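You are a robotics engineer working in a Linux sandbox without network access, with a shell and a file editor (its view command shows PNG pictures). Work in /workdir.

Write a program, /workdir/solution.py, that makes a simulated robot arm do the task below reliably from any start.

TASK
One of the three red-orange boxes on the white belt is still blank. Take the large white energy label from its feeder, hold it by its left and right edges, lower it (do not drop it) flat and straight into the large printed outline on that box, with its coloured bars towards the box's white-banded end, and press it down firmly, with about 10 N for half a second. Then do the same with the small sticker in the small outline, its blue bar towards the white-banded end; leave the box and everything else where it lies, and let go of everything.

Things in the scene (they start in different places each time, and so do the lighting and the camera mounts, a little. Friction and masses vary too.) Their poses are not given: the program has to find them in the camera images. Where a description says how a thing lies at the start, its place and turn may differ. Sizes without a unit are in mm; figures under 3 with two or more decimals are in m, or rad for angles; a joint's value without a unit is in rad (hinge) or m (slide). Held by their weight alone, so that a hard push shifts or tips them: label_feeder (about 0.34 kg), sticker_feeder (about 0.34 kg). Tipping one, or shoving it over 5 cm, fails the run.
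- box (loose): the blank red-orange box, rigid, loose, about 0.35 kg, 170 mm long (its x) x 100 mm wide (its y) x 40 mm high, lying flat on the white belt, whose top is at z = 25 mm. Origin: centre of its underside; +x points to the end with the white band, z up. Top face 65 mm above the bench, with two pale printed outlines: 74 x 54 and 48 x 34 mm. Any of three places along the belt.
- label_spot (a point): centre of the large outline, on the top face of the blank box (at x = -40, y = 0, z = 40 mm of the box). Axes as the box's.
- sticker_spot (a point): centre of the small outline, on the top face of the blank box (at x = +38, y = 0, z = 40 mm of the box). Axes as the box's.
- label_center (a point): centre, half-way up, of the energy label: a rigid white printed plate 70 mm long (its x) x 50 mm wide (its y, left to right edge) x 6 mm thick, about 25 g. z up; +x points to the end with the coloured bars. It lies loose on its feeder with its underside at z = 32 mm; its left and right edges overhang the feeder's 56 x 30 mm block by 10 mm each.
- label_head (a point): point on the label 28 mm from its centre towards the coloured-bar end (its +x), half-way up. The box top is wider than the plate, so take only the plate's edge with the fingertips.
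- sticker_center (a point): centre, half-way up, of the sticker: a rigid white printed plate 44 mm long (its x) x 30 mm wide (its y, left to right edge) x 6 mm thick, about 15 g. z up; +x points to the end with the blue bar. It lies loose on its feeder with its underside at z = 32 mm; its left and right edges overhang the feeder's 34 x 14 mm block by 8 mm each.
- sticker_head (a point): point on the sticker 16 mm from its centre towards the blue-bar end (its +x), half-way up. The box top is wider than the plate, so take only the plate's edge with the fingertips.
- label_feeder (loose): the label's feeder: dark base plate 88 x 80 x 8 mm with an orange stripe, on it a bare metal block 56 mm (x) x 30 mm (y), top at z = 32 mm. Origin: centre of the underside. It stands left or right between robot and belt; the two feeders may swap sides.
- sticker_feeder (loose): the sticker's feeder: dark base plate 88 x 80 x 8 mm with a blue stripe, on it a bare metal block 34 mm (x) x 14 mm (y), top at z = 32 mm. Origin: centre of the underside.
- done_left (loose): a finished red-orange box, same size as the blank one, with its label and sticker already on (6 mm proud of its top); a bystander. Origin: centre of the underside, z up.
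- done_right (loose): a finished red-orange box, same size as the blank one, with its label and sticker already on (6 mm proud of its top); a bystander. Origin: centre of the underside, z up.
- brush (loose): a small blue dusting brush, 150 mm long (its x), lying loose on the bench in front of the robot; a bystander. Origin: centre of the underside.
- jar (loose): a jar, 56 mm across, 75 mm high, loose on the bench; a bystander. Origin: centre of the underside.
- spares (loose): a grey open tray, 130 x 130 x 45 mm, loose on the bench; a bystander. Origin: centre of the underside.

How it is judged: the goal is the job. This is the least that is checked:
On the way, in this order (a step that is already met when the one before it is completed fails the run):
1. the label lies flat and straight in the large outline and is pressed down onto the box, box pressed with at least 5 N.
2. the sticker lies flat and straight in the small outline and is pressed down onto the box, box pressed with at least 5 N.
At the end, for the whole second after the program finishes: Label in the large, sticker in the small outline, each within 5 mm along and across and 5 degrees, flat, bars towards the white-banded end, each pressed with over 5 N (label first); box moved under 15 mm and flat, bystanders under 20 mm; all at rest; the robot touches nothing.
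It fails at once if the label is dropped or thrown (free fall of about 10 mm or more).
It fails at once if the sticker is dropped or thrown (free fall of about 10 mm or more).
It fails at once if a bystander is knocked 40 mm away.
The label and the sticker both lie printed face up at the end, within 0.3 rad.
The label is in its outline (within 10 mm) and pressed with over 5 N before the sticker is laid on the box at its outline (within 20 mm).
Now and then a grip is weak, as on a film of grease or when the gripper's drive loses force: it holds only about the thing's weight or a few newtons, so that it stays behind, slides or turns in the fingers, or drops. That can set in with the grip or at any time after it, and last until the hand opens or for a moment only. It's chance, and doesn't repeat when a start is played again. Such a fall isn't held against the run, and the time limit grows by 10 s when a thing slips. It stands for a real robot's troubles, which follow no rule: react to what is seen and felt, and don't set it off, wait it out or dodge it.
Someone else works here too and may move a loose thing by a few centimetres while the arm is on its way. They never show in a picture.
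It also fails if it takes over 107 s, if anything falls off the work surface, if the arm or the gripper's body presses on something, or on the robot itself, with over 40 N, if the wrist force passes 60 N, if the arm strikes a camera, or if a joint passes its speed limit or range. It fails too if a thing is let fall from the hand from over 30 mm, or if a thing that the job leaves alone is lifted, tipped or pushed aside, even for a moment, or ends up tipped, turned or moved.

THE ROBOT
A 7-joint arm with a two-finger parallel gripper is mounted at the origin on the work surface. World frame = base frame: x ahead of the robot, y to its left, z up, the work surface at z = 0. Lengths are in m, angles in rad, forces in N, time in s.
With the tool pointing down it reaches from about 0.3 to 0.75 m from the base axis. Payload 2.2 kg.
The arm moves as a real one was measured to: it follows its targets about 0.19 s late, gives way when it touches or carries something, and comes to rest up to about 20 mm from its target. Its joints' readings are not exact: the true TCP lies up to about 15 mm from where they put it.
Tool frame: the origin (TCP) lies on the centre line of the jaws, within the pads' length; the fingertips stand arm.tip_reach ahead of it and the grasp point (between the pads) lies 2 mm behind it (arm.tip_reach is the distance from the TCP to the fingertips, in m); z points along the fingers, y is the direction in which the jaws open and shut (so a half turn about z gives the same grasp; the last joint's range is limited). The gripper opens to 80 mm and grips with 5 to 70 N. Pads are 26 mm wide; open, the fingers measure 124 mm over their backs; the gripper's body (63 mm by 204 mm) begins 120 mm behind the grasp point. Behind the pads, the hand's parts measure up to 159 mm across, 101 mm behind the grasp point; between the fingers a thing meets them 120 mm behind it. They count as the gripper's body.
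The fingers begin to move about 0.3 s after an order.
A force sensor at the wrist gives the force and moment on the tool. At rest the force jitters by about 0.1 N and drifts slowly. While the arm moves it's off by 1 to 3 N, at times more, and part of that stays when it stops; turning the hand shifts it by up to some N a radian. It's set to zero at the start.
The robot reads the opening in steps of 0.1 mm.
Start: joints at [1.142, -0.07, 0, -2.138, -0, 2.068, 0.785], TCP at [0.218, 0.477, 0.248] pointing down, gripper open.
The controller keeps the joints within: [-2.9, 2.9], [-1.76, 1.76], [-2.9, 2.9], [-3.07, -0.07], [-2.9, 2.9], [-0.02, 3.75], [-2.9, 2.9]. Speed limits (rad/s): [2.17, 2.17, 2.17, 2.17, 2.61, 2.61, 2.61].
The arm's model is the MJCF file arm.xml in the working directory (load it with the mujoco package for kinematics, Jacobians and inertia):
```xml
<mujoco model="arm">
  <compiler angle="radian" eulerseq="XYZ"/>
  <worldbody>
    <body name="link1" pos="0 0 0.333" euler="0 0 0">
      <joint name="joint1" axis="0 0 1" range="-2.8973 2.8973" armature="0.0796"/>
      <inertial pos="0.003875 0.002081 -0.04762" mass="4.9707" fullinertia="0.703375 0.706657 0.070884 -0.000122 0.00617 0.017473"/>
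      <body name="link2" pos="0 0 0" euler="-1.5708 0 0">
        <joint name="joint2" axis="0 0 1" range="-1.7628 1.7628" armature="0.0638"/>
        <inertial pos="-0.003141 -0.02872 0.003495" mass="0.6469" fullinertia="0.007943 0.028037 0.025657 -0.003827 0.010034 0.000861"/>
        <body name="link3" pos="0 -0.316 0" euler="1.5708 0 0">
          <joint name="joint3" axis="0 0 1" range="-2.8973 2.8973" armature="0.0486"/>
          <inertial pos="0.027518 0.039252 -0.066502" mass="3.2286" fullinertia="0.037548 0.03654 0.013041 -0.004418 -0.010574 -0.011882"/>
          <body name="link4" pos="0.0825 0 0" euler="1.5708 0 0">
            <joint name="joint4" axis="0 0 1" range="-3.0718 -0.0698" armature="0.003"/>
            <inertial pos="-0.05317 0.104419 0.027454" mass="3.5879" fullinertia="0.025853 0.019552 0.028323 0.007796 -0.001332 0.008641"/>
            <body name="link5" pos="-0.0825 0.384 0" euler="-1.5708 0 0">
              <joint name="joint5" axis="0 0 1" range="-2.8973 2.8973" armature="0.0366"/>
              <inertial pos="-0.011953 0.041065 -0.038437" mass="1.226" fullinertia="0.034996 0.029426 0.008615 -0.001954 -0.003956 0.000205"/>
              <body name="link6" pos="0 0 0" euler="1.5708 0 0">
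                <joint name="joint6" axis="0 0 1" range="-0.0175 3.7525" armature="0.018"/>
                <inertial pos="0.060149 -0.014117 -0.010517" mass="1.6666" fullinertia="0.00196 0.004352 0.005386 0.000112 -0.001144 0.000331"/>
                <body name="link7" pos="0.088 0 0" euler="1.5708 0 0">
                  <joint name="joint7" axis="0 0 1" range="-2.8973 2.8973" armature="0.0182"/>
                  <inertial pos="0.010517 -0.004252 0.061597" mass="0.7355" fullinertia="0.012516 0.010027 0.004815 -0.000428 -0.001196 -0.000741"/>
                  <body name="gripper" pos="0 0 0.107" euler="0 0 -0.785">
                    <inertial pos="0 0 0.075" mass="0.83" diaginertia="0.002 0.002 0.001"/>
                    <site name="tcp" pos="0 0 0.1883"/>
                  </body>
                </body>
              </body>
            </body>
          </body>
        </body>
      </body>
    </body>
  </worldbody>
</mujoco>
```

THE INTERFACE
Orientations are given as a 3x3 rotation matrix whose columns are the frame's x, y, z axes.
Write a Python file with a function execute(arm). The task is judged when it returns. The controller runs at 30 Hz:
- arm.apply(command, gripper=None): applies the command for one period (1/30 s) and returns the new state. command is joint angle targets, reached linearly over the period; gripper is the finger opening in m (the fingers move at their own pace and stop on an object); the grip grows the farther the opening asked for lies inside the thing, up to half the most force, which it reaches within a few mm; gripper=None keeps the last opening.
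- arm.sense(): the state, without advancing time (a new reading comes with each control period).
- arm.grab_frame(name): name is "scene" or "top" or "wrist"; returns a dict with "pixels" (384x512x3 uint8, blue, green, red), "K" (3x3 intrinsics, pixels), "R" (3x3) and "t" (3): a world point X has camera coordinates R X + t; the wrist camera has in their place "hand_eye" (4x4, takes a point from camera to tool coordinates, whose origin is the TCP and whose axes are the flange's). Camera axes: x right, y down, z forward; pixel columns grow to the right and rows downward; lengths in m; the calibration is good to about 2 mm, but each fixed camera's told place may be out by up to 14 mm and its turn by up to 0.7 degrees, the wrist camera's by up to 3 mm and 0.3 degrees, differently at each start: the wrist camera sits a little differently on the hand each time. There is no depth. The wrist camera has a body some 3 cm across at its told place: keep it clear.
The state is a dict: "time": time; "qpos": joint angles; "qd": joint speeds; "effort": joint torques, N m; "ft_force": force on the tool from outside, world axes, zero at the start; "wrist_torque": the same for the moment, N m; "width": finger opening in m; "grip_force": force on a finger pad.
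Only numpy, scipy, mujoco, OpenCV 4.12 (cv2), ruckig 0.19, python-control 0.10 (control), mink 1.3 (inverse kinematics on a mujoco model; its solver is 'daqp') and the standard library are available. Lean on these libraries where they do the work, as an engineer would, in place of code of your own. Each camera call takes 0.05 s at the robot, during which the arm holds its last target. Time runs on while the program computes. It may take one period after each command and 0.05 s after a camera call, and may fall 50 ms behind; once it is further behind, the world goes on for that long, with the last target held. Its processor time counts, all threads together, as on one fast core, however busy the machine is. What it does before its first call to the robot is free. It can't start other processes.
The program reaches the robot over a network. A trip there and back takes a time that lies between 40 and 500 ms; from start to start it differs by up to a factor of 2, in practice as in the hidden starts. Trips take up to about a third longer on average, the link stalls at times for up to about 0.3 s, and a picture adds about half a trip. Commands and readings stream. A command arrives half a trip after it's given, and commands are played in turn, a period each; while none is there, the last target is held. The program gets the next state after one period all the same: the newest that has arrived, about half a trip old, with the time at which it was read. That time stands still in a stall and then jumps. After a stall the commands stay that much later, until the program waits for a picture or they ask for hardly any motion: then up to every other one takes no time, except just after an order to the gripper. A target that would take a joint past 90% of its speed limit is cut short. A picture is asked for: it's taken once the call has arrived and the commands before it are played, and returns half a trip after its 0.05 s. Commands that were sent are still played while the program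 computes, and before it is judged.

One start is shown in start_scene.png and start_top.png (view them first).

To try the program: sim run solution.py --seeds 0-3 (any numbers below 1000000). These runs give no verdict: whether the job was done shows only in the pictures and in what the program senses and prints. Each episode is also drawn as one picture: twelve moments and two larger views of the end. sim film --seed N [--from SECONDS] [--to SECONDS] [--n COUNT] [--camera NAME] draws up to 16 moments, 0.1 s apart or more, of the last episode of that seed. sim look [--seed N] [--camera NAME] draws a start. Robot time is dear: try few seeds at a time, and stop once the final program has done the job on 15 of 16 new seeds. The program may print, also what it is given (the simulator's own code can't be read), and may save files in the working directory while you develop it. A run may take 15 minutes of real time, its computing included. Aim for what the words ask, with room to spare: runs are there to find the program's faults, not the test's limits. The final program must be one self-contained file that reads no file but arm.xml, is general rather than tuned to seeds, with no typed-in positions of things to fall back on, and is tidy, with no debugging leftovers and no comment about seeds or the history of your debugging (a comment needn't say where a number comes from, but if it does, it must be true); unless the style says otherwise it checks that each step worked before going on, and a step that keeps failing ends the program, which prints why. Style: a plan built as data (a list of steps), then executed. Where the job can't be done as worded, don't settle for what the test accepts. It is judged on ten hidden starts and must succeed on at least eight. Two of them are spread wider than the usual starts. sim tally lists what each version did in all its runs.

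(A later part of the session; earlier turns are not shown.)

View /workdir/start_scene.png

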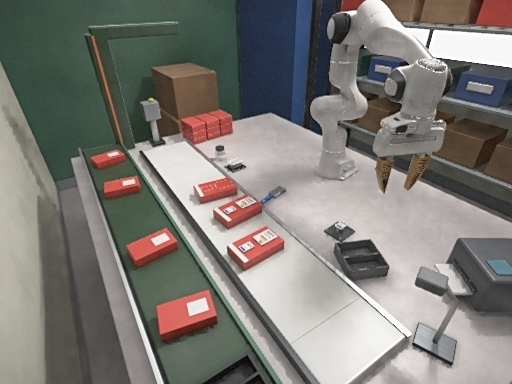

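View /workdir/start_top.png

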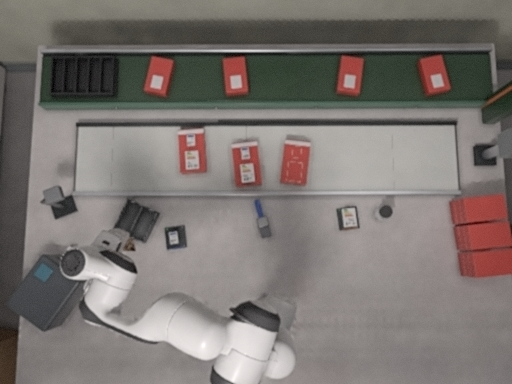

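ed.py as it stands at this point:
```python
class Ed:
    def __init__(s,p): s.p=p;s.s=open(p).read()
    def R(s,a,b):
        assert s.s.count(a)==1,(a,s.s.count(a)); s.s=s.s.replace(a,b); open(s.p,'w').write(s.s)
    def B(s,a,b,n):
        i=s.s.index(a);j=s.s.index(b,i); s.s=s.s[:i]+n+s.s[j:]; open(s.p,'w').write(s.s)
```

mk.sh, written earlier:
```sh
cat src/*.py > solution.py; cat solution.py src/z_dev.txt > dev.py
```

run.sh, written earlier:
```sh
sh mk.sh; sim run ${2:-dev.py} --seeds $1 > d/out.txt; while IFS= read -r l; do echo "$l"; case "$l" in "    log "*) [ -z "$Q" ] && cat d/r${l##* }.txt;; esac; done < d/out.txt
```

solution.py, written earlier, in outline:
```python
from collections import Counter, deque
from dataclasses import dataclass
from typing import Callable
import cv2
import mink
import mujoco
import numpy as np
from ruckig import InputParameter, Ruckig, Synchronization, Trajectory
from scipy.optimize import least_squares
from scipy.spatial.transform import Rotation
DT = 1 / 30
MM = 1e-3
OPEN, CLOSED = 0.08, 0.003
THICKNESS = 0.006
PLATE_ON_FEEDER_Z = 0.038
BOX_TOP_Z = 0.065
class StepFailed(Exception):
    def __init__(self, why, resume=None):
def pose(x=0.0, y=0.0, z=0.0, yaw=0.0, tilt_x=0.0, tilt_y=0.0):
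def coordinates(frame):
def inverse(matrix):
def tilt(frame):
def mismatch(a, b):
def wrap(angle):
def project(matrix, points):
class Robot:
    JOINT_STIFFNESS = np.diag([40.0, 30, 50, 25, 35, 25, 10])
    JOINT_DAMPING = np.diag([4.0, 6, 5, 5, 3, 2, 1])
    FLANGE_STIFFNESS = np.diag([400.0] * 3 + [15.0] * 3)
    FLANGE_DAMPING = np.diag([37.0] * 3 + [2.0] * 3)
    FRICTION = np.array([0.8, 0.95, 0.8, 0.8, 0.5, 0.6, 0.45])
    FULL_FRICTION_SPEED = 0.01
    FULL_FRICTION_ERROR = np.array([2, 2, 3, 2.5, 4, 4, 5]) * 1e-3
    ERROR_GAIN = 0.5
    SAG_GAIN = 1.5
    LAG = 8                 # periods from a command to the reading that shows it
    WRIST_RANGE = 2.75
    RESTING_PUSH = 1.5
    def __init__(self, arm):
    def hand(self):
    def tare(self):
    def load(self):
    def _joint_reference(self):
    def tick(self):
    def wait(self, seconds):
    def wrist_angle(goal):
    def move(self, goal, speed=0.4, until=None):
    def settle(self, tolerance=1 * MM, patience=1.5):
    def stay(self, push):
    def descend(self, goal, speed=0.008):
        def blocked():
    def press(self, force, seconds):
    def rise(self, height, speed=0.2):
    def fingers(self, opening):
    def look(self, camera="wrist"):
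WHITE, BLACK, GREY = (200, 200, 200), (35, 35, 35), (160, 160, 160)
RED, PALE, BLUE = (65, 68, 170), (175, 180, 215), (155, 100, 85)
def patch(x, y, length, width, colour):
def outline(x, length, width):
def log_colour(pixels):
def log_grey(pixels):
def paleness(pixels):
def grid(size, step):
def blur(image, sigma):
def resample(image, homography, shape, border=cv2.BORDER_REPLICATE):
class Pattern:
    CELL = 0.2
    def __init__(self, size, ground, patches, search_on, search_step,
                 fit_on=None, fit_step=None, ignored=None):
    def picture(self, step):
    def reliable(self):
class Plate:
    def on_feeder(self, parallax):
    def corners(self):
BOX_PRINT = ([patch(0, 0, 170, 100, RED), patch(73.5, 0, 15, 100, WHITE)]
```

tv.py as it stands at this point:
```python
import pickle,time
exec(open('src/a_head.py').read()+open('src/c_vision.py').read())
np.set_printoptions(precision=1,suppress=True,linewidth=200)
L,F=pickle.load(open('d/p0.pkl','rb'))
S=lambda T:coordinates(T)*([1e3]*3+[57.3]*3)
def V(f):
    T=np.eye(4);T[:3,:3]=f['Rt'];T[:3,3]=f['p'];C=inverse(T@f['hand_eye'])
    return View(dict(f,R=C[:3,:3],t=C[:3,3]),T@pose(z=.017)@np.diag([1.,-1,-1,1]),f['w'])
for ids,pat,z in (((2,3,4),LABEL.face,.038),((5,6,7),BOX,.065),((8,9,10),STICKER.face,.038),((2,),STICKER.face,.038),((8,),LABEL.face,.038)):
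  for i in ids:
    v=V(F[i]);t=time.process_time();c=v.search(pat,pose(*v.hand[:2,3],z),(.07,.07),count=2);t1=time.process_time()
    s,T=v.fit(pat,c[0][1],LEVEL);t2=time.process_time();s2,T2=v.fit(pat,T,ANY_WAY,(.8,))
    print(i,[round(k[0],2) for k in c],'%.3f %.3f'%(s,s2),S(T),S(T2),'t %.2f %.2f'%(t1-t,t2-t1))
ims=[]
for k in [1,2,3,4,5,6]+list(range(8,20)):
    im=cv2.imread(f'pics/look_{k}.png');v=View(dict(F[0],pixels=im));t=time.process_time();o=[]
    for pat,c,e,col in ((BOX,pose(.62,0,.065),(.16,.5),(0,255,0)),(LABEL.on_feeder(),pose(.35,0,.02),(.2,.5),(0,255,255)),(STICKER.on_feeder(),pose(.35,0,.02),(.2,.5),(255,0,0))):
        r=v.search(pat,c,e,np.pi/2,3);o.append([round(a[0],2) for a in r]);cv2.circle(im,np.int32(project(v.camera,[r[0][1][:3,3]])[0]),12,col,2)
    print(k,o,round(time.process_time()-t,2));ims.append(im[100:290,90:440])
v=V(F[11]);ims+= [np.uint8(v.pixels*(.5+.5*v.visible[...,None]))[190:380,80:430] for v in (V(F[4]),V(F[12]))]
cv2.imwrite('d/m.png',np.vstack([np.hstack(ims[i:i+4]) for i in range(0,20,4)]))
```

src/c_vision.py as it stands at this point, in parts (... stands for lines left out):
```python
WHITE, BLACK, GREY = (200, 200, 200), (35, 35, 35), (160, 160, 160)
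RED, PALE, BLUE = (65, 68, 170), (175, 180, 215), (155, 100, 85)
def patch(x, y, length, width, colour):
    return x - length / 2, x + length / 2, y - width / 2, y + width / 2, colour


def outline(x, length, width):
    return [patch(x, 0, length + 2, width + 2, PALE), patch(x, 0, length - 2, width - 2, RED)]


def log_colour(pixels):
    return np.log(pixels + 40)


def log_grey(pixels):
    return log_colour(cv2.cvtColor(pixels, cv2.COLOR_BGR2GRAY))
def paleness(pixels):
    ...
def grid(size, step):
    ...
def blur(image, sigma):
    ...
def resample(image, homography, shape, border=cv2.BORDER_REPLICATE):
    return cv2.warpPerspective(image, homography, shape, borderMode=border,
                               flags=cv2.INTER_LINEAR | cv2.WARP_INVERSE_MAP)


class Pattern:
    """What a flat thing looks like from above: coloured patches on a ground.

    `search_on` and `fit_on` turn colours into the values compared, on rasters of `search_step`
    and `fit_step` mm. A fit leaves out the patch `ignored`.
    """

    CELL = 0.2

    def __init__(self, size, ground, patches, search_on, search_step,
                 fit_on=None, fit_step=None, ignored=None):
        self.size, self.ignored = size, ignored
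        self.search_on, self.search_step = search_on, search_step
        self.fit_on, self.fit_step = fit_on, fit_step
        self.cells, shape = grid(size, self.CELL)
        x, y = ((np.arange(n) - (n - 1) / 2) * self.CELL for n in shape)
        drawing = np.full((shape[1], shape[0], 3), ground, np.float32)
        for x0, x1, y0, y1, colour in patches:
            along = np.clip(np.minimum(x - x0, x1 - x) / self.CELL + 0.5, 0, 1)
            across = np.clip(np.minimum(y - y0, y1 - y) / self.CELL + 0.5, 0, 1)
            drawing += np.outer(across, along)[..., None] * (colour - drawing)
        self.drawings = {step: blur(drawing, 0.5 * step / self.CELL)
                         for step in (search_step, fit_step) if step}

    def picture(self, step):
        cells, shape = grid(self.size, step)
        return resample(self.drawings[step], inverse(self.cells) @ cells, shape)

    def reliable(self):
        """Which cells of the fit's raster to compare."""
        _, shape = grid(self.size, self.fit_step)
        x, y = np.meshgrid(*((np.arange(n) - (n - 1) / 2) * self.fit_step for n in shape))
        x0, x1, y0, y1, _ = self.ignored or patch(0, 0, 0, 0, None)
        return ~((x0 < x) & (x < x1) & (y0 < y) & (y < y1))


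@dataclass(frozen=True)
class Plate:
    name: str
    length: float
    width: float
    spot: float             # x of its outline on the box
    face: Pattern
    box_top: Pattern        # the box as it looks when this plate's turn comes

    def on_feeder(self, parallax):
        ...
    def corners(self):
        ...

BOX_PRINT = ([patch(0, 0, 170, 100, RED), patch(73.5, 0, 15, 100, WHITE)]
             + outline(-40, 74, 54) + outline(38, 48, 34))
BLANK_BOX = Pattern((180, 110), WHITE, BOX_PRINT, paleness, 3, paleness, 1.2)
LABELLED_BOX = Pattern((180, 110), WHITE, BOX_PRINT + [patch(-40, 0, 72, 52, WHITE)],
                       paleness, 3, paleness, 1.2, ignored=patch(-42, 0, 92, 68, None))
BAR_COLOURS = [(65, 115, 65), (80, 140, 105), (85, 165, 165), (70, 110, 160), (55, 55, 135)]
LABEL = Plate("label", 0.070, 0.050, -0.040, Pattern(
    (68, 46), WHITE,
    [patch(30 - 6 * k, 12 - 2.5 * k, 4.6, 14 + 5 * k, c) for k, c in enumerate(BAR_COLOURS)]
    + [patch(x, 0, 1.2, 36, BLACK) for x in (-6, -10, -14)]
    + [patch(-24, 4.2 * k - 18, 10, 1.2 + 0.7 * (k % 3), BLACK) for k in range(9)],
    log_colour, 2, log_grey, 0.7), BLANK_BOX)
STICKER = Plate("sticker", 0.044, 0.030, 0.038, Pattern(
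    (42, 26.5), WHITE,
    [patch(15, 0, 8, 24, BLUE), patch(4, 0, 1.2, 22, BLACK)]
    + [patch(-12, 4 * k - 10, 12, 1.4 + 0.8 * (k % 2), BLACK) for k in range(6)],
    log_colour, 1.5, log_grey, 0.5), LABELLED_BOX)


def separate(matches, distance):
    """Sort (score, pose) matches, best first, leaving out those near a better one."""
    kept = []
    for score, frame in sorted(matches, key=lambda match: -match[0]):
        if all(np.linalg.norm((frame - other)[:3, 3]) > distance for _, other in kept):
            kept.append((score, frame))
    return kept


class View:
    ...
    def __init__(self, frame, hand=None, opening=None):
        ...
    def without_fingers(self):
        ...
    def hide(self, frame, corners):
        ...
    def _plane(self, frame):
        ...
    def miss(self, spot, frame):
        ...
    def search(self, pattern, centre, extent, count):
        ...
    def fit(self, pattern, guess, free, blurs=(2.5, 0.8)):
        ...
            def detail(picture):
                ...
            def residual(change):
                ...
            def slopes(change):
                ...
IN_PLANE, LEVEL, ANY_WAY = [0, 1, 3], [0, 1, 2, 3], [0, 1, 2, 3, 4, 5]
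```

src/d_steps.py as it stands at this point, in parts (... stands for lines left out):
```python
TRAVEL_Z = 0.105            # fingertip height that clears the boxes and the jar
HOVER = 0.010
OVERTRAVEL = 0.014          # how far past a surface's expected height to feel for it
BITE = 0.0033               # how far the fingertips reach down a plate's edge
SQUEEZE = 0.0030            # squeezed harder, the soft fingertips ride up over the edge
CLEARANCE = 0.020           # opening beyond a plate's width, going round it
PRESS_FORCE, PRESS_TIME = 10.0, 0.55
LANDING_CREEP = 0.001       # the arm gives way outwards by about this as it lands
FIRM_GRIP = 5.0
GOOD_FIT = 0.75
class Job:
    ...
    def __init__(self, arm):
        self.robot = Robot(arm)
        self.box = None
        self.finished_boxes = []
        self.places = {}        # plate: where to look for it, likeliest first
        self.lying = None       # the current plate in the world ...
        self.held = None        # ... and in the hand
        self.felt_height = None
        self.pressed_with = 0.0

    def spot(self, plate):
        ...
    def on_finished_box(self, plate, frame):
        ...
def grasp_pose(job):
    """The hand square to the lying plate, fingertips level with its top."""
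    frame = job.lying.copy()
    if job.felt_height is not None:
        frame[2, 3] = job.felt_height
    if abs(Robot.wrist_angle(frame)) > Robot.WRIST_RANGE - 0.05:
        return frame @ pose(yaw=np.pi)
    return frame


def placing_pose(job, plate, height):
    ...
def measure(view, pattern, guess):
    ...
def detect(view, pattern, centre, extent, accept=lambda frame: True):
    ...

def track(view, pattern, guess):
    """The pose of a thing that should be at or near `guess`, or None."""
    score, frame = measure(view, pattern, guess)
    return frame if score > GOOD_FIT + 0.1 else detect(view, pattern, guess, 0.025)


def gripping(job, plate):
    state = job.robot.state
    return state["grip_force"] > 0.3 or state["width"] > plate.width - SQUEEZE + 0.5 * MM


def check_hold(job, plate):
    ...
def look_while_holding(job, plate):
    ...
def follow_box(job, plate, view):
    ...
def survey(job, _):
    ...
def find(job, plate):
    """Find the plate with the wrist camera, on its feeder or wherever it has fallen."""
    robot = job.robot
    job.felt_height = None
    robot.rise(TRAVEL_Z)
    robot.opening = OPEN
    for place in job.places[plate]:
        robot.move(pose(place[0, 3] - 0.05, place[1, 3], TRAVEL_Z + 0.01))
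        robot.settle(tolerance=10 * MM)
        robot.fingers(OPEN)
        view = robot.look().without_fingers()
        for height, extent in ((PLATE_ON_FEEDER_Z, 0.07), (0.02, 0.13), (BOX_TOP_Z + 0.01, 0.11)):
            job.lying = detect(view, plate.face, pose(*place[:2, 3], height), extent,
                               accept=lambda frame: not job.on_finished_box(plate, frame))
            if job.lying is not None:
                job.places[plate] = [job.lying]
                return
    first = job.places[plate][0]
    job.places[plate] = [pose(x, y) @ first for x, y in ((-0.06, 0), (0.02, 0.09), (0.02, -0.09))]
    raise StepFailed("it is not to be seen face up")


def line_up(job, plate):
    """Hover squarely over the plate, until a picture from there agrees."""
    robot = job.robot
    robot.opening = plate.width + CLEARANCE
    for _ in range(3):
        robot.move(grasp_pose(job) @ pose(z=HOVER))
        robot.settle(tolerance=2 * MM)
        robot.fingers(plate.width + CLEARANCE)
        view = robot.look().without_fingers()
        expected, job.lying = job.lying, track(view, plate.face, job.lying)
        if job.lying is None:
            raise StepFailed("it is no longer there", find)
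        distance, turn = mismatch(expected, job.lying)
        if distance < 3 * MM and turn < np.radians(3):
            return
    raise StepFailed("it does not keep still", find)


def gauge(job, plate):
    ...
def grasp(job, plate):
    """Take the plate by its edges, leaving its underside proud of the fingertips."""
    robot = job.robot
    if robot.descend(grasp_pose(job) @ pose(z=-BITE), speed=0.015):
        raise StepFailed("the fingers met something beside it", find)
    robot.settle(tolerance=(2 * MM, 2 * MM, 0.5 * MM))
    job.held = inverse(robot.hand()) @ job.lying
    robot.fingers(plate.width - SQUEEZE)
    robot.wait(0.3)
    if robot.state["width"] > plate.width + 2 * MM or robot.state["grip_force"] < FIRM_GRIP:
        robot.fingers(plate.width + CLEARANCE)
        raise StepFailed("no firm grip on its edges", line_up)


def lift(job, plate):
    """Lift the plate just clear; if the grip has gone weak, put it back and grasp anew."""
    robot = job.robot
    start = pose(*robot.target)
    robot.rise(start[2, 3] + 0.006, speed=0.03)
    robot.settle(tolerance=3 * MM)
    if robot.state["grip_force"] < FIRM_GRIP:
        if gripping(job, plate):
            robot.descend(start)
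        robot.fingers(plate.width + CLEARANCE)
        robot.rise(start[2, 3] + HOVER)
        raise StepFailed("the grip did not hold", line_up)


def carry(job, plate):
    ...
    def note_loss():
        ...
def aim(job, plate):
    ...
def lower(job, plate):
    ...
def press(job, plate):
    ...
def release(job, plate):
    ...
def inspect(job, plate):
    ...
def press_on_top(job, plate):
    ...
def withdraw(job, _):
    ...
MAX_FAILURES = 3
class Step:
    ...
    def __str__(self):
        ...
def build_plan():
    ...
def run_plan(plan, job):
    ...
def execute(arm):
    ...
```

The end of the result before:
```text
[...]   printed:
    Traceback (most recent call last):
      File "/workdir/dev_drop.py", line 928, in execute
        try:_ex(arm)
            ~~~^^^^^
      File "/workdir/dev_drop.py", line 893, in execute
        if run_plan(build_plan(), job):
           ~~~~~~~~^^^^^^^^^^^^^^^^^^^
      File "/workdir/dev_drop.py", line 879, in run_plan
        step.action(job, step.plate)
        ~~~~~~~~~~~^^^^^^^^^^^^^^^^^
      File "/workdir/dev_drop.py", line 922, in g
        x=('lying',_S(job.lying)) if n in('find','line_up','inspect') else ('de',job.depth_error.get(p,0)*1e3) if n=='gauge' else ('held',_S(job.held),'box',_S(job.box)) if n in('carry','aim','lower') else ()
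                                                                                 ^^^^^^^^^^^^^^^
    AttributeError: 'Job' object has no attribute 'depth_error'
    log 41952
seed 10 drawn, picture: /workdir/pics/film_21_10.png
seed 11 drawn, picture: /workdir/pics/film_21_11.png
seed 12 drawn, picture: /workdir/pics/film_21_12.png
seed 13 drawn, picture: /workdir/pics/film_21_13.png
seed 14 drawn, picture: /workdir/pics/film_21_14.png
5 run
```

```bash
cd /workdir; python - <<'E'
from ed import Ed
e=Ed('src/z_dev.txt');e.R("('de',job.depth_error.get(p,0)*1e3)","('felt',getattr(job,'felt_height',None))")
E
Q=1 sh run.sh 10 dev_drop.py; grep -q Traceback d/out.txt || Q=1 sh run.sh 11-14 dev_drop.py
```

```text
seed 10: ran (74.23 s, 2.67 s of it while the program computed)
  peaks (forces smoothed over 0.04 s; joint_speed as a share of its limit): {'wrist_N': 9.96, 'joint_speed': 0.71}
  printed:
    label: lies 0.8 mm, 0.1 deg off its outline's centre
    label: pressed with 9.6 N
    INJECT drop sticker [380.8 273.4 108.2 -25.6  -0.2   0.2]
    carry sticker failed: it fell on the way
    sticker: lies 1.6 mm, 0.2 deg off its outline's centre
    sticker: pressed with 10.1 N
    Done: label and sticker are on the box.
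    log 26205
seed 10 drawn, picture: /workdir/pics/film_22_10.png
1 run
seed 11: ran (71.13 s, 2.54 s of it while the program computed)
  peaks (forces smoothed over 0.04 s; joint_speed as a share of its limit): {'wrist_N': 9.98, 'joint_speed': 0.53}
  printed:
    INJECT drop label [311.  346.2 105.9  23.8   0.   -0. ]
    carry label failed: it fell on the way
    label: lies 1.0 mm, 0.0 deg off its outline's centre
    label: pressed with 9.5 N
    sticker: lies 1.7 mm, 0.0 deg off its outline's centre
    sticker: pressed with 9.2 N
    Done: label and sticker are on the box.
    log 38500
seed 12: ran (70.26 s, 9.07 s of it while the program computed)
  peaks (forces smoothed over 0.04 s; joint_speed as a share of its limit): {'wrist_N': 9.59, 'joint_speed': 0.47}
  printed:
    label: lies 1.0 mm, 0.4 deg off its outline's centre
    label: pressed with 9.4 N
    INJECT drop sticker [ 390.4 -447.8  105.9  -11.4   -0.1   -0.1]
    carry sticker failed: it fell on the way
    find sticker failed: it is not to be seen face up
    find sticker failed: it is not to be seen face up
    find sticker failed: it is not to be seen face up
    Giving up: find sticker failed 3 times.
    log 94668
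seed 13: ran (79.92 s, 3.09 s of it while the program computed)
  peaks (forces smoothed over 0.04 s; joint_speed as a share of its limit): {'wrist_N': 10.21, 'joint_speed': 0.68}
  printed:
    INJECT drop label [ 343.6 -313.6   46.7   -3.6    0.     0. ]
    carry label failed: it fell on the way
    label: lies 0.1 mm, 0.0 deg off its outline's centre
    label: pressed with 9.8 N
    sticker: lies 1.3 mm, 0.2 deg off its outline's centre
    sticker: pressed with 10.3 N
    Done: label and sticker are on the box.
    log 54260
seed 14: ran (65.99 s, 8.62 s of it while the program computed)
  peaks (forces smoothed over 0.04 s; joint_speed as a share of its limit): {'wrist_N': 9.69, 'joint_speed': 0.72}
  printed:
    label: lies 0.2 mm, 0.0 deg off its outline's centre
    label: pressed with 10.0 N
    INJECT drop sticker [386.5 279.2 105.7   5.6  -0.1   0. ]
    carry sticker failed: it fell on the way
    find sticker failed: it is not to be seen face up
    find sticker failed: it is not to be seen face up
    find sticker failed: it is not to be seen face up
    Giving up: find sticker failed 3 times.
    log 41952
seed 11 drawn, picture: /workdir/pics/film_26_11.png
seed 12 drawn, picture: /workdir/pics/film_26_12.png
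seed 13 drawn, picture: /workdir/pics/film_26_13.png
seed 14 drawn, picture: /workdir/pics/film_26_14.png
4 run
```

```bash
cd /workdir; python -c "
import pickle,cv2,numpy as np
I=[]
for k,n in (('94668','sticker'),('41952','sticker'),('26205','sticker'),('38500','label')):
    L,F=pickle.load(open(f'd/r{k}.pkl','rb'));I.append([f for f in F if f[3]=='find '+n][1][0]['pixels'])
cv2.imwrite('d/m.png',cv2.resize(np.vstack([np.hstack(I[:2]),np.hstack(I[2:])]),None,fx=1.5,fy=1.5))"; tail -18 d/r26205.txt
```

View /workdir/d/m.png

```text
 37.9 gauge     [351.5 356.2  52.6 -28.4   0.1  -0. ] F-0.2 w49.9 g0 felt 0.042734986292057284
 40.3 grasp     [352.2 356.8  39.5 -28.5   0.1   0. ] F-0.0 w27.4 g16
 41.1 lift      [352.2 356.7  43.8 -28.5   0.1   0. ] F-0.3 w27.4 g16
 45.6 carry     [ 551.5 -264.4  125.4   -0.2   -0.1   -0. ] F0.3 w27.0 g0 held [ 0.4  0.5  4.  -0.2  0.  -0.1] box [ 601.5 -263.3   70.8  -11.    -0.4   -1.1]
 48.0 find      [414.1  13.7 115.8   0.3  -0.1   0. ] F0.4 w79.9 g0 lying [445.5  83.5  10.3 -18.9   0.    0. ] P0.92 P0.20 P0.16 P0.10
 50.8 line_up   [443.2  85.9  18.2 -18.7  -0.1   0.1] F0.3 w50.0 g0 lying [444.4  85.5  11.  -18.8   0.    0. ] P0.92 P0.93
 55.2 line_up   [444.9  85.8  20.  -18.7  -0.   -0.1] F-0.1 w50.0 g0 lying [444.9  86.2   8.  -19.    0.    0. ] P0.91
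 55.2 gauge     [444.9  85.8  20.  -18.7  -0.   -0.1] F-0.1 w50.0 g0 felt 0.010236108190513862
 57.6 grasp     [444.8  85.9   7.3 -19.   -0.1   0.1] F0.0 w27.3 g16
 58.8 lift      [445.5  86.   12.5 -19.   -0.   -0. ] F-0.2 w27.3 g16
 62.7 carry     [ 551.1 -263.7  125.    -0.1   -0.1   -0. ] F-0.1 w27.3 g16 held [0.8 2.  2.5 0.2 0.  0. ] box [ 601.8 -263.7   70.4  -11.1   -1.    -0.9] P0.95 B0.99 B-0.03 B0.48 B0.01
 64.7 aim       [ 637.7 -271.9   83.9  -11.4   -0.5   -1.1] F-0.0 w27.3 g16 held [0.7 2.  2.4 0.3 0.  0. ] box [ 601.8 -261.9   70.4  -10.9   -1.    -0.9] P0.96 B0.97
 67.1 lower     [ 637.1 -271.9   74.8  -11.3   -0.9   -1. ] F3.3 w27.4 g16 held [1.2 2.  3.8 0.2 0.  0. ] box [ 601.7 -261.7   70.4  -11.    -1.    -0.9] P0.96 B0.97
 69.0 press     [ 637.1 -271.9   74.6  -11.3   -0.9   -1. ] F4.2 w27.4 g16
 70.8 release   [ 638.3 -272.5   86.5  -11.3   -1.    -1. ] F0.2 w47.1 g0
 71.4 inspect   [ 637.9 -272.3   86.6  -11.3   -0.9   -1. ] F0.2 w50.0 g0 lying [ 638.9 -270.3   79.3  -11.3   -1.    -0.9] P0.95 B0.96
 71.4 press_on_top [ 637.9 -272.3   86.6  -11.3   -0.9   -1. ] F0.2 w50.0 g0
 72.8 withdraw  [ 636.3 -271.9  145.3  -11.3   -0.9   -0.9] F0.1 w50.0 g0
```

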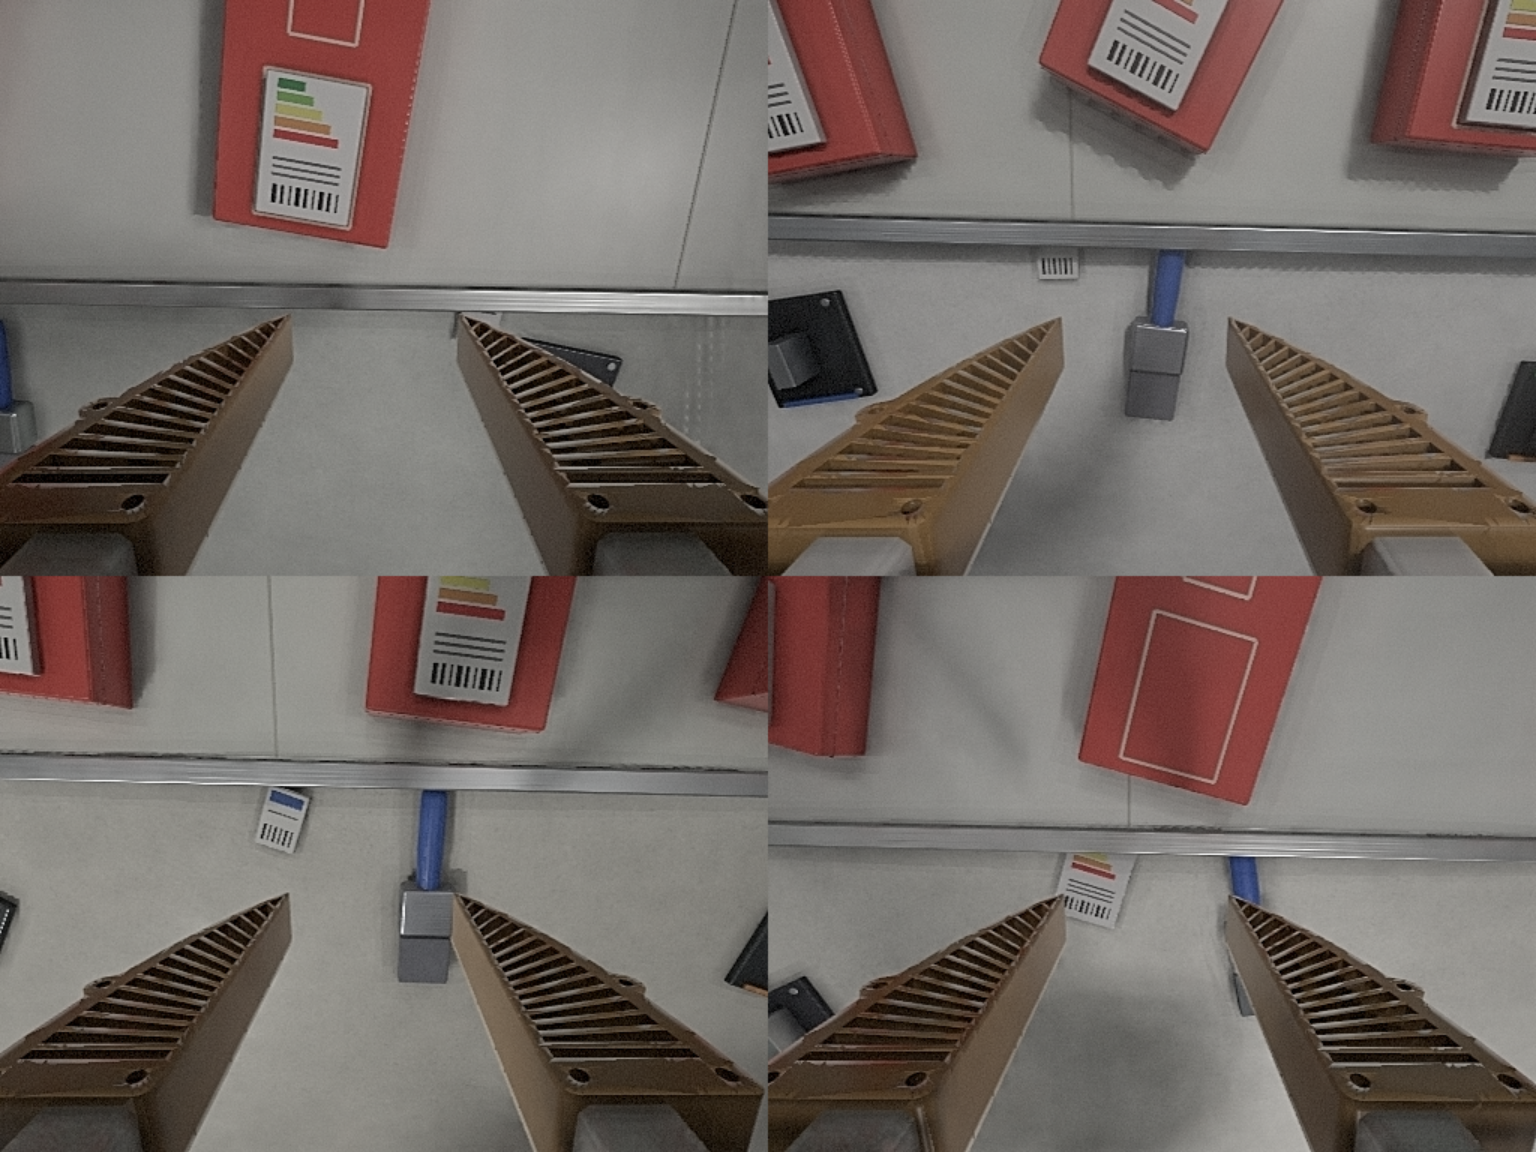

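```bash
cd /workdir; python -c "
import pickle,cv2,numpy as np
R=[]
for k in ('94668','41952'):
    L,F=pickle.load(open(f'd/r{k}.pkl','rb'));G=[f for f in F if f[3]=='find sticker'];R.append(np.hstack([G[i][0]['pixels'][:260,100:412] for i in (2,5,6)]));print([g[1][:3,3].round(3) for g in G])
cv2.imwrite('d/m.png',cv2.resize(np.vstack(R),None,fx=2,fy=2))"; head -16 d/r38500.txt
```

View /workdir/d/m.png

```text
[array([ 0.329, -0.423,  0.116]), array([ 0.48 , -0.305,  0.115]), array([ 0.419, -0.305,  0.116]), array([ 0.499, -0.215,  0.115]), array([ 0.5  , -0.394,  0.115]), array([ 0.36 , -0.305,  0.116]), array([ 0.439, -0.215,  0.115]), array([ 0.44 , -0.395,  0.115])]
[array([0.316, 0.301, 0.116]), array([0.439, 0.03 , 0.116]), array([0.378, 0.03 , 0.116]), array([0.459, 0.121, 0.115]), array([ 0.458, -0.059,  0.115]), array([0.319, 0.03 , 0.115]), array([0.399, 0.121, 0.115]), array([ 0.398, -0.059,  0.115])]
  0.2 survey    [218.  476.9 226.8  65.4  -0.4   0.2] F0.0 w80.5 g0
  3.2 find      [222.9 358.4 114.7  -0.   -0.1   0.1] F0.1 w79.9 g0 lying [295.4 366.4  44.3  25.5   0.    0. ] P0.97 P0.17 P0.25 P0.09
  5.3 line_up   [295.  366.3  54.3  25.5  -0.    0. ] F0.1 w69.9 g0 lying [296.  365.6  42.5  25.5   0.    0. ] P0.97
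 10.8 line_up   [296.4 365.5  52.2  25.6   0.1  -0.1] F-0.0 w69.9 g0 lying [296.5 367.   42.   25.6   0.    0. ] P0.97
 10.8 gauge     [296.4 365.5  52.2  25.6   0.1  -0.1] F-0.0 w69.9 g0 felt 0.042488741385607966
 13.2 grasp     [296.9 366.7  39.   25.6  -0.1   0. ] F-0.0 w47.4 g17
 14.2 lift      [297.  367.   44.4  25.6   0.   -0. ] F-0.4 w47.4 g17
 17.3 carry     [524.6  40.4 125.5   0.    0.   -0.2] F-0.1 w47.1 g0 held [-0.4  0.7  3.1  0.1  0.  -0.1] box [575.   38.4  65.  -10.    0.    0. ]
 19.0 find      [458.   66.2 115.3   0.1  -0.    0.1] F0.2 w79.9 g0 lying [444.3 105.3   8.4 -17.5   0.    0. ] P0.90 P0.05 P0.07 P0.30
 22.1 line_up   [441.6 107.5  17.2 -17.1  -0.    0.1] F-0.1 w69.9 g0 lying [442.1 107.1   8.8 -17.3   0.    0. ] P0.87 P0.91
 26.8 line_up   [441.8 107.5  19.9 -17.4   0.   -0.1] F0.2 w69.9 g0 lying [443.1 107.2   9.2 -17.4   0.    0. ] P0.90
 26.8 gauge     [441.8 107.5  19.9 -17.4   0.   -0.1] F0.2 w69.9 g0 felt 0.010367403395940143
 29.2 grasp     [442.6 107.4   6.8 -17.4  -0.    0.1] F0.2 w47.4 g17
 30.0 lift      [444.  107.7  12.6 -17.4   0.   -0.2] F-0.4 w47.4 g17
 32.7 carry     [524.8  37.6 124.9  -0.2   0.   -0.1] F-0.3 w47.4 g17 held [ 0.9 -1.1  3.2  0.   0.  -0. ] box [601.1  34.1  70.6 -14.7  -0.5  -1.3] P0.97 B0.99 B0.17 B0.60 B0.25
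 34.7 aim       [559.9  45.1  82.2 -14.6  -0.4  -1.1] F-0.4 w47.4 g17 held [ 0.9 -1.1  3.2 -0.   0.  -0. ] box [600.5  36.2  70.6 -14.5  -0.5  -1.3] P0.97 B0.99
```

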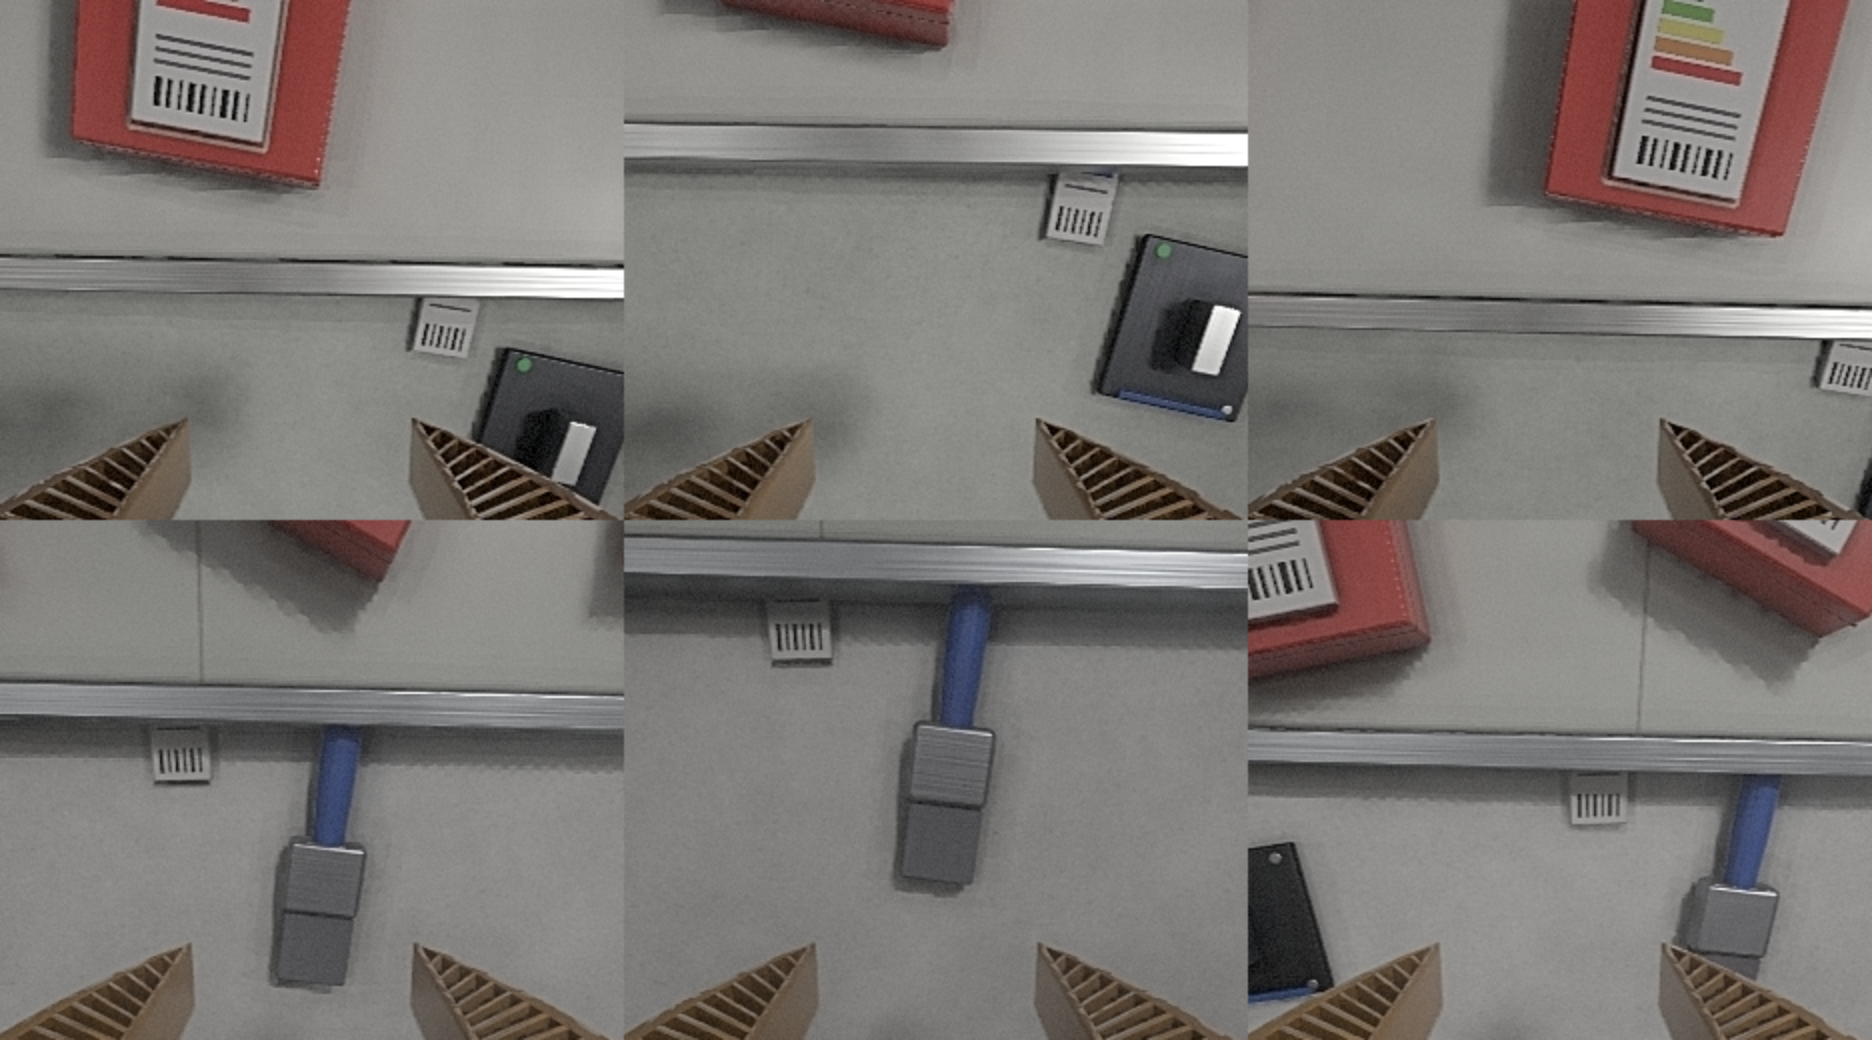

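```bash
cd /workdir; python - <<'E'
from ed import Ed
e=Ed('src/c_vision.py')
e.R("    face: Pattern\n","    face: Pattern\n    barcode: Pattern\n    barcode_x: float\n")
e.R("def log_colour",'''def label_barcode(x):
    return [patch(x, 4.2 * k - 18, 10, 1.2 + 0.7 * (k % 3), BLACK) for k in range(9)]


def sticker_barcode(x):
    return [patch(x, 4 * k - 10, 12, 1.4 + 0.8 * (k % 2), BLACK) for k in range(6)]


def log_colour''')
e.B("LABEL = Plate","def separate",'''LABEL_PRINT = (
    [patch(30 - 6 * k, 12 - 2.5 * k, 4.6, 14 + 5 * k, c) for k, c in enumerate(BAR_COLOURS)]
    + [patch(x, 0, 1.2, 36, BLACK) for x in (-6, -10, -14)] + label_barcode(-24))
STICKER_PRINT = [patch(15, 0, 8, 24, BLUE), patch(4, 0, 1.2, 22, BLACK)] + sticker_barcode(-12)
LABEL = Plate(
    "label", length=0.070, width=0.050, spot=-0.040,
    face=Pattern((68, 46), WHITE, LABEL_PRINT, log_colour, 2, log_grey, 0.7),
    barcode=Pattern((18, 46), WHITE, label_barcode(0), log_grey, 1, log_grey, 0.5),
    barcode_x=-0.024, box_top=BLANK_BOX)
STICKER = Plate(
    "sticker", length=0.044, width=0.030, spot=0.038,
    face=Pattern((42, 26.5), WHITE, STICKER_PRINT, log_colour, 1.5, log_grey, 0.5),
    barcode=Pattern((18, 26.5), WHITE, sticker_barcode(0), log_grey, 1, log_grey, 0.5),
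    barcode_x=-0.012, box_top=LABELLED_BOX)


''')
e=Ed('src/d_steps.py')
e.R("        self.felt_height = None\n","        self.tucked = False     # it lies with its head hidden by the belt's side rail\n        self.felt_height = None\n")
e.R("    frame = job.lying.copy()\n","    frame = job.lying @ pose(x=-0.009 if job.tucked else 0.0)\n")
e.B("        view = robot.look().without_fingers()\n        for height","    first = job",'''        job.lying, job.tucked = locate(job, plate, robot.look().without_fingers(), place)
        if job.lying is not None:
            job.places[plate] = [job.lying]
            return
''')
e.R("def gripping",'''def locate(job, plate, view, place):
    """The loose plate's pose near `place` (or None), and whether only its barcode shows."""
    for height, extent in ((PLATE_ON_FEEDER_Z, 0.07), (0.02, 0.13), (BOX_TOP_Z + 0.01, 0.11)):
        frame = detect(view, plate.face, pose(*place[:2, 3], height), extent,
                       accept=lambda frame: not job.on_finished_box(plate, frame))
        if frame is not None:
            return frame, False
    code = detect(view, plate.barcode, pose(*place[:2, 3], THICKNESS), 0.13,
                  accept=lambda frame: -0.005 < frame[2, 3] < 0.022 and frame[0, 0] > 0.3)
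    return (None, False) if code is None else (code @ pose(x=-plate.barcode_x), True)


def gripping''')
e.R('''        robot.fingers(plate.width + CLEARANCE)
        view = robot.look()''','''        robot.fingers(plate.width + CLEARANCE)
        if job.tucked:
            return
        view = robot.look()''')
e.R('over the plate, until a picture from there agrees.','over the plate, until a picture from there agrees (if it can be seen).')
e.R('''    start = pose(*robot.target)
''','''    if job.tucked:
        out = pose(*-0.022 * job.lying[:2, 0])
        robot.move(out @ pose(*robot.target), speed=0.03)
        job.lying, job.tucked = out @ job.lying, False
    start = pose(*robot.target)
''')
E
sh mk.sh; python -c "
import pickle,types,time
from solution import *
j=types.SimpleNamespace(on_finished_box=lambda p,f:False)
for k in ('94668','41952'):
    L,F=pickle.load(open(f'd/r{k}.pkl','rb'))
    for f in [f for f in F if f[3]=='find sticker'][1:]:
        t=time.process_time();T,tk=locate(j,STICKER,View(*f[:3]).without_fingers(),pose(.05)@f[1]);print(k,tk,None if T is None else (coordinates(T)*([1e3]*3+[57.3]*3)).round(1),round(time.process_time()-t,2))
"
```

```text
94668 False None 1.27
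94668 True [ 457.4 -382.1   17.8   -9.4    0.     0. ] 1.28
94668 False None 1.17
94668 True [ 458.6 -381.6   16.1   -9.     0.     0. ] 1.76
94668 True [ 456.7 -383.8   18.3   -9.4    0.     0. ] 1.53
94668 False None 1.24
94668 True [ 458.1 -383.1   16.9   -9.3    0.     0. ] 1.52
41952 False None 1.22
41952 False None 1.19
41952 False None 1.58
41952 False None 1.45
41952 False None 1.35
41952 False None 1.69
41952 False None 1.17
```

```bash
cd /workdir; cat > tv4.py <<'E'
import pickle
from solution import *
np.set_printoptions(precision=1,suppress=True,linewidth=200)
for size in ((18,26.5),(16,25)):
 pat=Pattern(size, WHITE, sticker_barcode(0), log_grey, 1, log_grey, 0.5)
 for k,ids in (('94668',(2,4,5)),('41952',(1,2,5,6))):
    L,F=pickle.load(open(f'd/r{k}.pkl','rb'));G=[f for f in F if f[3]=='find sticker']
    for f in [G[i] for i in ids]:
        v=View(*f[:3]).without_fingers();c=v.search(pat,pose(f[1][0,3]+.05,f[1][1,3],.009),(.13,.13),2)
        for s,g in c[:1]:
            a,T=v.fit(pat,g,LEVEL);b,U=v.fit(pat,g,LEVEL,(.8,));d,W=v.fit(pat,g,IN_PLANE,(1.2,.8));print(k,'%.2f %.2f'%(s,c[1][0]),g[:2,3]*1e3,'%.2f %.2f %.2f'%(a,b,d),T[:3,3]*1e3,U[:3,3]*1e3,W[:2,3]*1e3)
E
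python tv4.py
```

```text
94668 0.94 0.62 [ 444.  -382.5] 0.94 0.94 0.90 [ 445.5 -380.2   17.9] [ 445.5 -380.2   17.8] [ 444.1 -382.4]
94668 0.94 0.52 [ 443.7 -379.2] 0.93 0.93 0.90 [ 446.7 -379.7   15.9] [ 446.6 -379.7   15.6] [ 443.6 -379.3]
94668 0.89 0.63 [ 444.8 -384.5] 0.95 0.95 0.90 [ 444.8 -381.8   18.2] [ 444.8 -381.9   18. ] [ 445.2 -384.2]
41952 0.66 0.65 [464.7 158.3] 0.26 0.25 0.26 [466.5 152.3  24.6] [464.9 156.8  11.8] [464.4 158. ]
41952 0.60 0.59 [466.9  67.1] 0.25 0.26 0.25 [464.6  64.9  20.2] [465.3  64.4  30.3] [466.9  67.6]
41952 0.61 0.60 [470.7 118.2] 0.21 0.18 0.18 [467.7 116.4  13.9] [470.6 117.9   8.9] [470.4 117.8]
41952 0.63 0.61 [391.5  40.8] 0.25 0.26 0.26 [393.5  44.6  21.9] [391.7  42.9  15.6] [389.8  41.1]
94668 0.93 0.60 [ 444.  -382.5] 0.94 0.94 0.90 [ 445.6 -380.1   18.2] [ 445.3 -380.5   16.8] [ 444.1 -382.4]
94668 0.92 0.50 [ 443.7 -379.2] 0.93 0.92 0.90 [ 446.5 -379.7   15.5] [ 446.1 -379.7   14.5] [ 443.6 -379.3]
94668 0.87 0.59 [ 444.8 -384.5] 0.95 0.95 0.90 [ 444.9 -381.9   17.9] [ 444.8 -382.    17.6] [ 445.2 -384.2]
41952 0.61 0.61 [459.7 -46.7] 0.31 0.29 0.29 [463.8 -40.2  35.2] [459.8 -46.1   9.7] [459.7 -46.2]
41952 0.56 0.56 [465.9 -19.9] 0.23 0.27 0.26 [464.4 -18.8  16.5] [466.8 -21.7  -2.1] [466.1 -20. ]
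41952 0.55 0.55 [454.7  94.2] 0.94 0.94 0.93 [453.4  92.8  13.7] [453.6  93.1  12.5] [454.4  93.9]
41952 0.59 0.56 [390.5  40.9] 0.38 0.38 0.35 [385.3  36.   -6.3] [385.3  36.2  -6.2] [389.6  40.5]
```

```bash
cd /workdir; sed -i 's/sticker_barcode(0), log_grey, 1,/sticker_barcode(0), (lambda p:log_grey(p)-blur(log_grey(p),2.)), 1,/' tv4.py; cat >> tv4.py <<'E'
for f in [f for f in F if f[3]=='line_up sticker']:
    v=View(*f[:3]);_,T=v.fit(STICKER.face,f[1]@pose(z=-.01),LEVEL);s,U=v.fit(pat,T@pose(-.012),LEVEL);print(s,coordinates(inverse(T)@U)*1e3)
E
python tv4.py
```

```text
94668 0.90 0.45 [ 444.  -382.5] 0.94 0.94 0.90 [ 445.5 -380.2   17.9] [ 445.5 -380.2   17.8] [ 444.1 -382.4]
94668 0.90 0.40 [ 443.7 -379.2] 0.93 0.93 0.90 [ 446.7 -379.7   15.9] [ 446.6 -379.7   15.6] [ 443.6 -379.3]
94668 0.80 0.40 [ 444.8 -384.5] 0.95 0.95 0.90 [ 444.8 -381.8   18.2] [ 444.8 -381.9   18. ] [ 445.2 -384.2]
41952 0.87 0.43 [453.7  95.3] 0.92 0.92 0.90 [454.4  94.4  13.8] [454.4  94.4  13.6] [453.5  95.5]
41952 0.76 0.40 [453.9  94.1] 0.93 0.93 0.91 [453.9  93.3  13.6] [453.9  93.4  13.4] [453.9  94.4]
41952 0.86 0.45 [454.7  94.2] 0.95 0.95 0.93 [453.1  92.6  14.7] [453.2  92.7  14.5] [454.4  93.9]
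41952 0.73 0.42 [451.7  95.5] 0.94 0.94 0.92 [452.2  95.5  14.9] [452.2  95.5  14.7] [451.8  95. ]
94668 0.88 0.38 [ 444.  -382.5] 0.94 0.94 0.90 [ 445.6 -380.1   18.2] [ 445.3 -380.5   16.8] [ 444.1 -382.4]
94668 0.88 0.42 [ 443.7 -379.2] 0.93 0.92 0.90 [ 446.5 -379.7   15.5] [ 446.1 -379.7   14.5] [ 443.6 -379.3]
94668 0.78 0.43 [ 444.8 -384.5] 0.95 0.95 0.90 [ 444.9 -381.9   17.9] [ 444.8 -382.    17.6] [ 445.2 -384.2]
41952 0.87 0.43 [453.7  95.3] 0.92 0.92 0.91 [454.7  94.   15.2] [454.5  94.3  14. ] [453.5  95.5]
41952 0.80 0.41 [453.9  94.1] 0.93 0.93 0.91 [453.9  92.7  16.2] [453.9  93.2  14.4] [454.   94.4]
41952 0.86 0.48 [454.7  94.2] 0.94 0.94 0.93 [453.4  92.8  13.7] [453.6  93.1  12.5] [454.4  93.9]
41952 0.69 0.46 [451.7  95.5] 0.94 0.94 0.92 [452.2  95.5  14.6] [452.2  95.4  14.5] [451.8  95. ]
0.9753991385491835 [-12.   -0.   -0.2   0.7   0.    0. ]
0.9699138788520193 [-12.1  -0.   -0.4   1.3   0.   -0. ]
```

```bash
cd /workdir; cat > tv5.py <<'E'
import pickle,glob
from solution import *
res={}
for k in glob.glob('d/r*.pkl'):
  L,F=pickle.load(open(k,'rb'))
  for p in (LABEL,STICKER):
    for f in [f for f in F if f[3]=='find '+p.name][:2]:
        v=View(*f[:3]).without_fingers();c=pose(f[1][0,3]+.05,f[1][1,3],.038);p.face.search_on=log_colour;T=detect(v,p.face,c,.07)
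        if T is None: continue
        for sg in (0,2,3,5):
            p.face.search_on=(lambda x:log_colour(x)-blur(log_colour(x),sg)) if sg else log_colour
            r=v.search(p.face,c,(.1,.1),3);t=[s for s,g in r if mismatch(g,T)[0]<.008] or [0];o=[s for s,g in r if mismatch(g,T)[0]>=.008]
            res.setdefault((p.name,sg),[]).append(t[0]-o[0])
for k,v in res.items():print(k,len(v),np.sort(v)[:4].round(2),np.mean(v).round(2))
E
python tv5.py
```

```text
('label', 0) 16 [-0.57  0.03  0.22  0.31] 0.29
('label', 2) 16 [-0.48  0.27  0.31  0.31] 0.3
('label', 3) 16 [-0.52  0.32  0.32  0.33] 0.31
('label', 5) 16 [-0.58  0.33  0.34  0.35] 0.33
('sticker', 0) 16 [0.21 0.25 0.3  0.31] 0.35
('sticker', 2) 16 [0.1  0.25 0.3  0.3 ] 0.33
('sticker', 3) 16 [0.13 0.27 0.28 0.29] 0.33
('sticker', 5) 16 [0.18 0.18 0.2  0.22] 0.26
```

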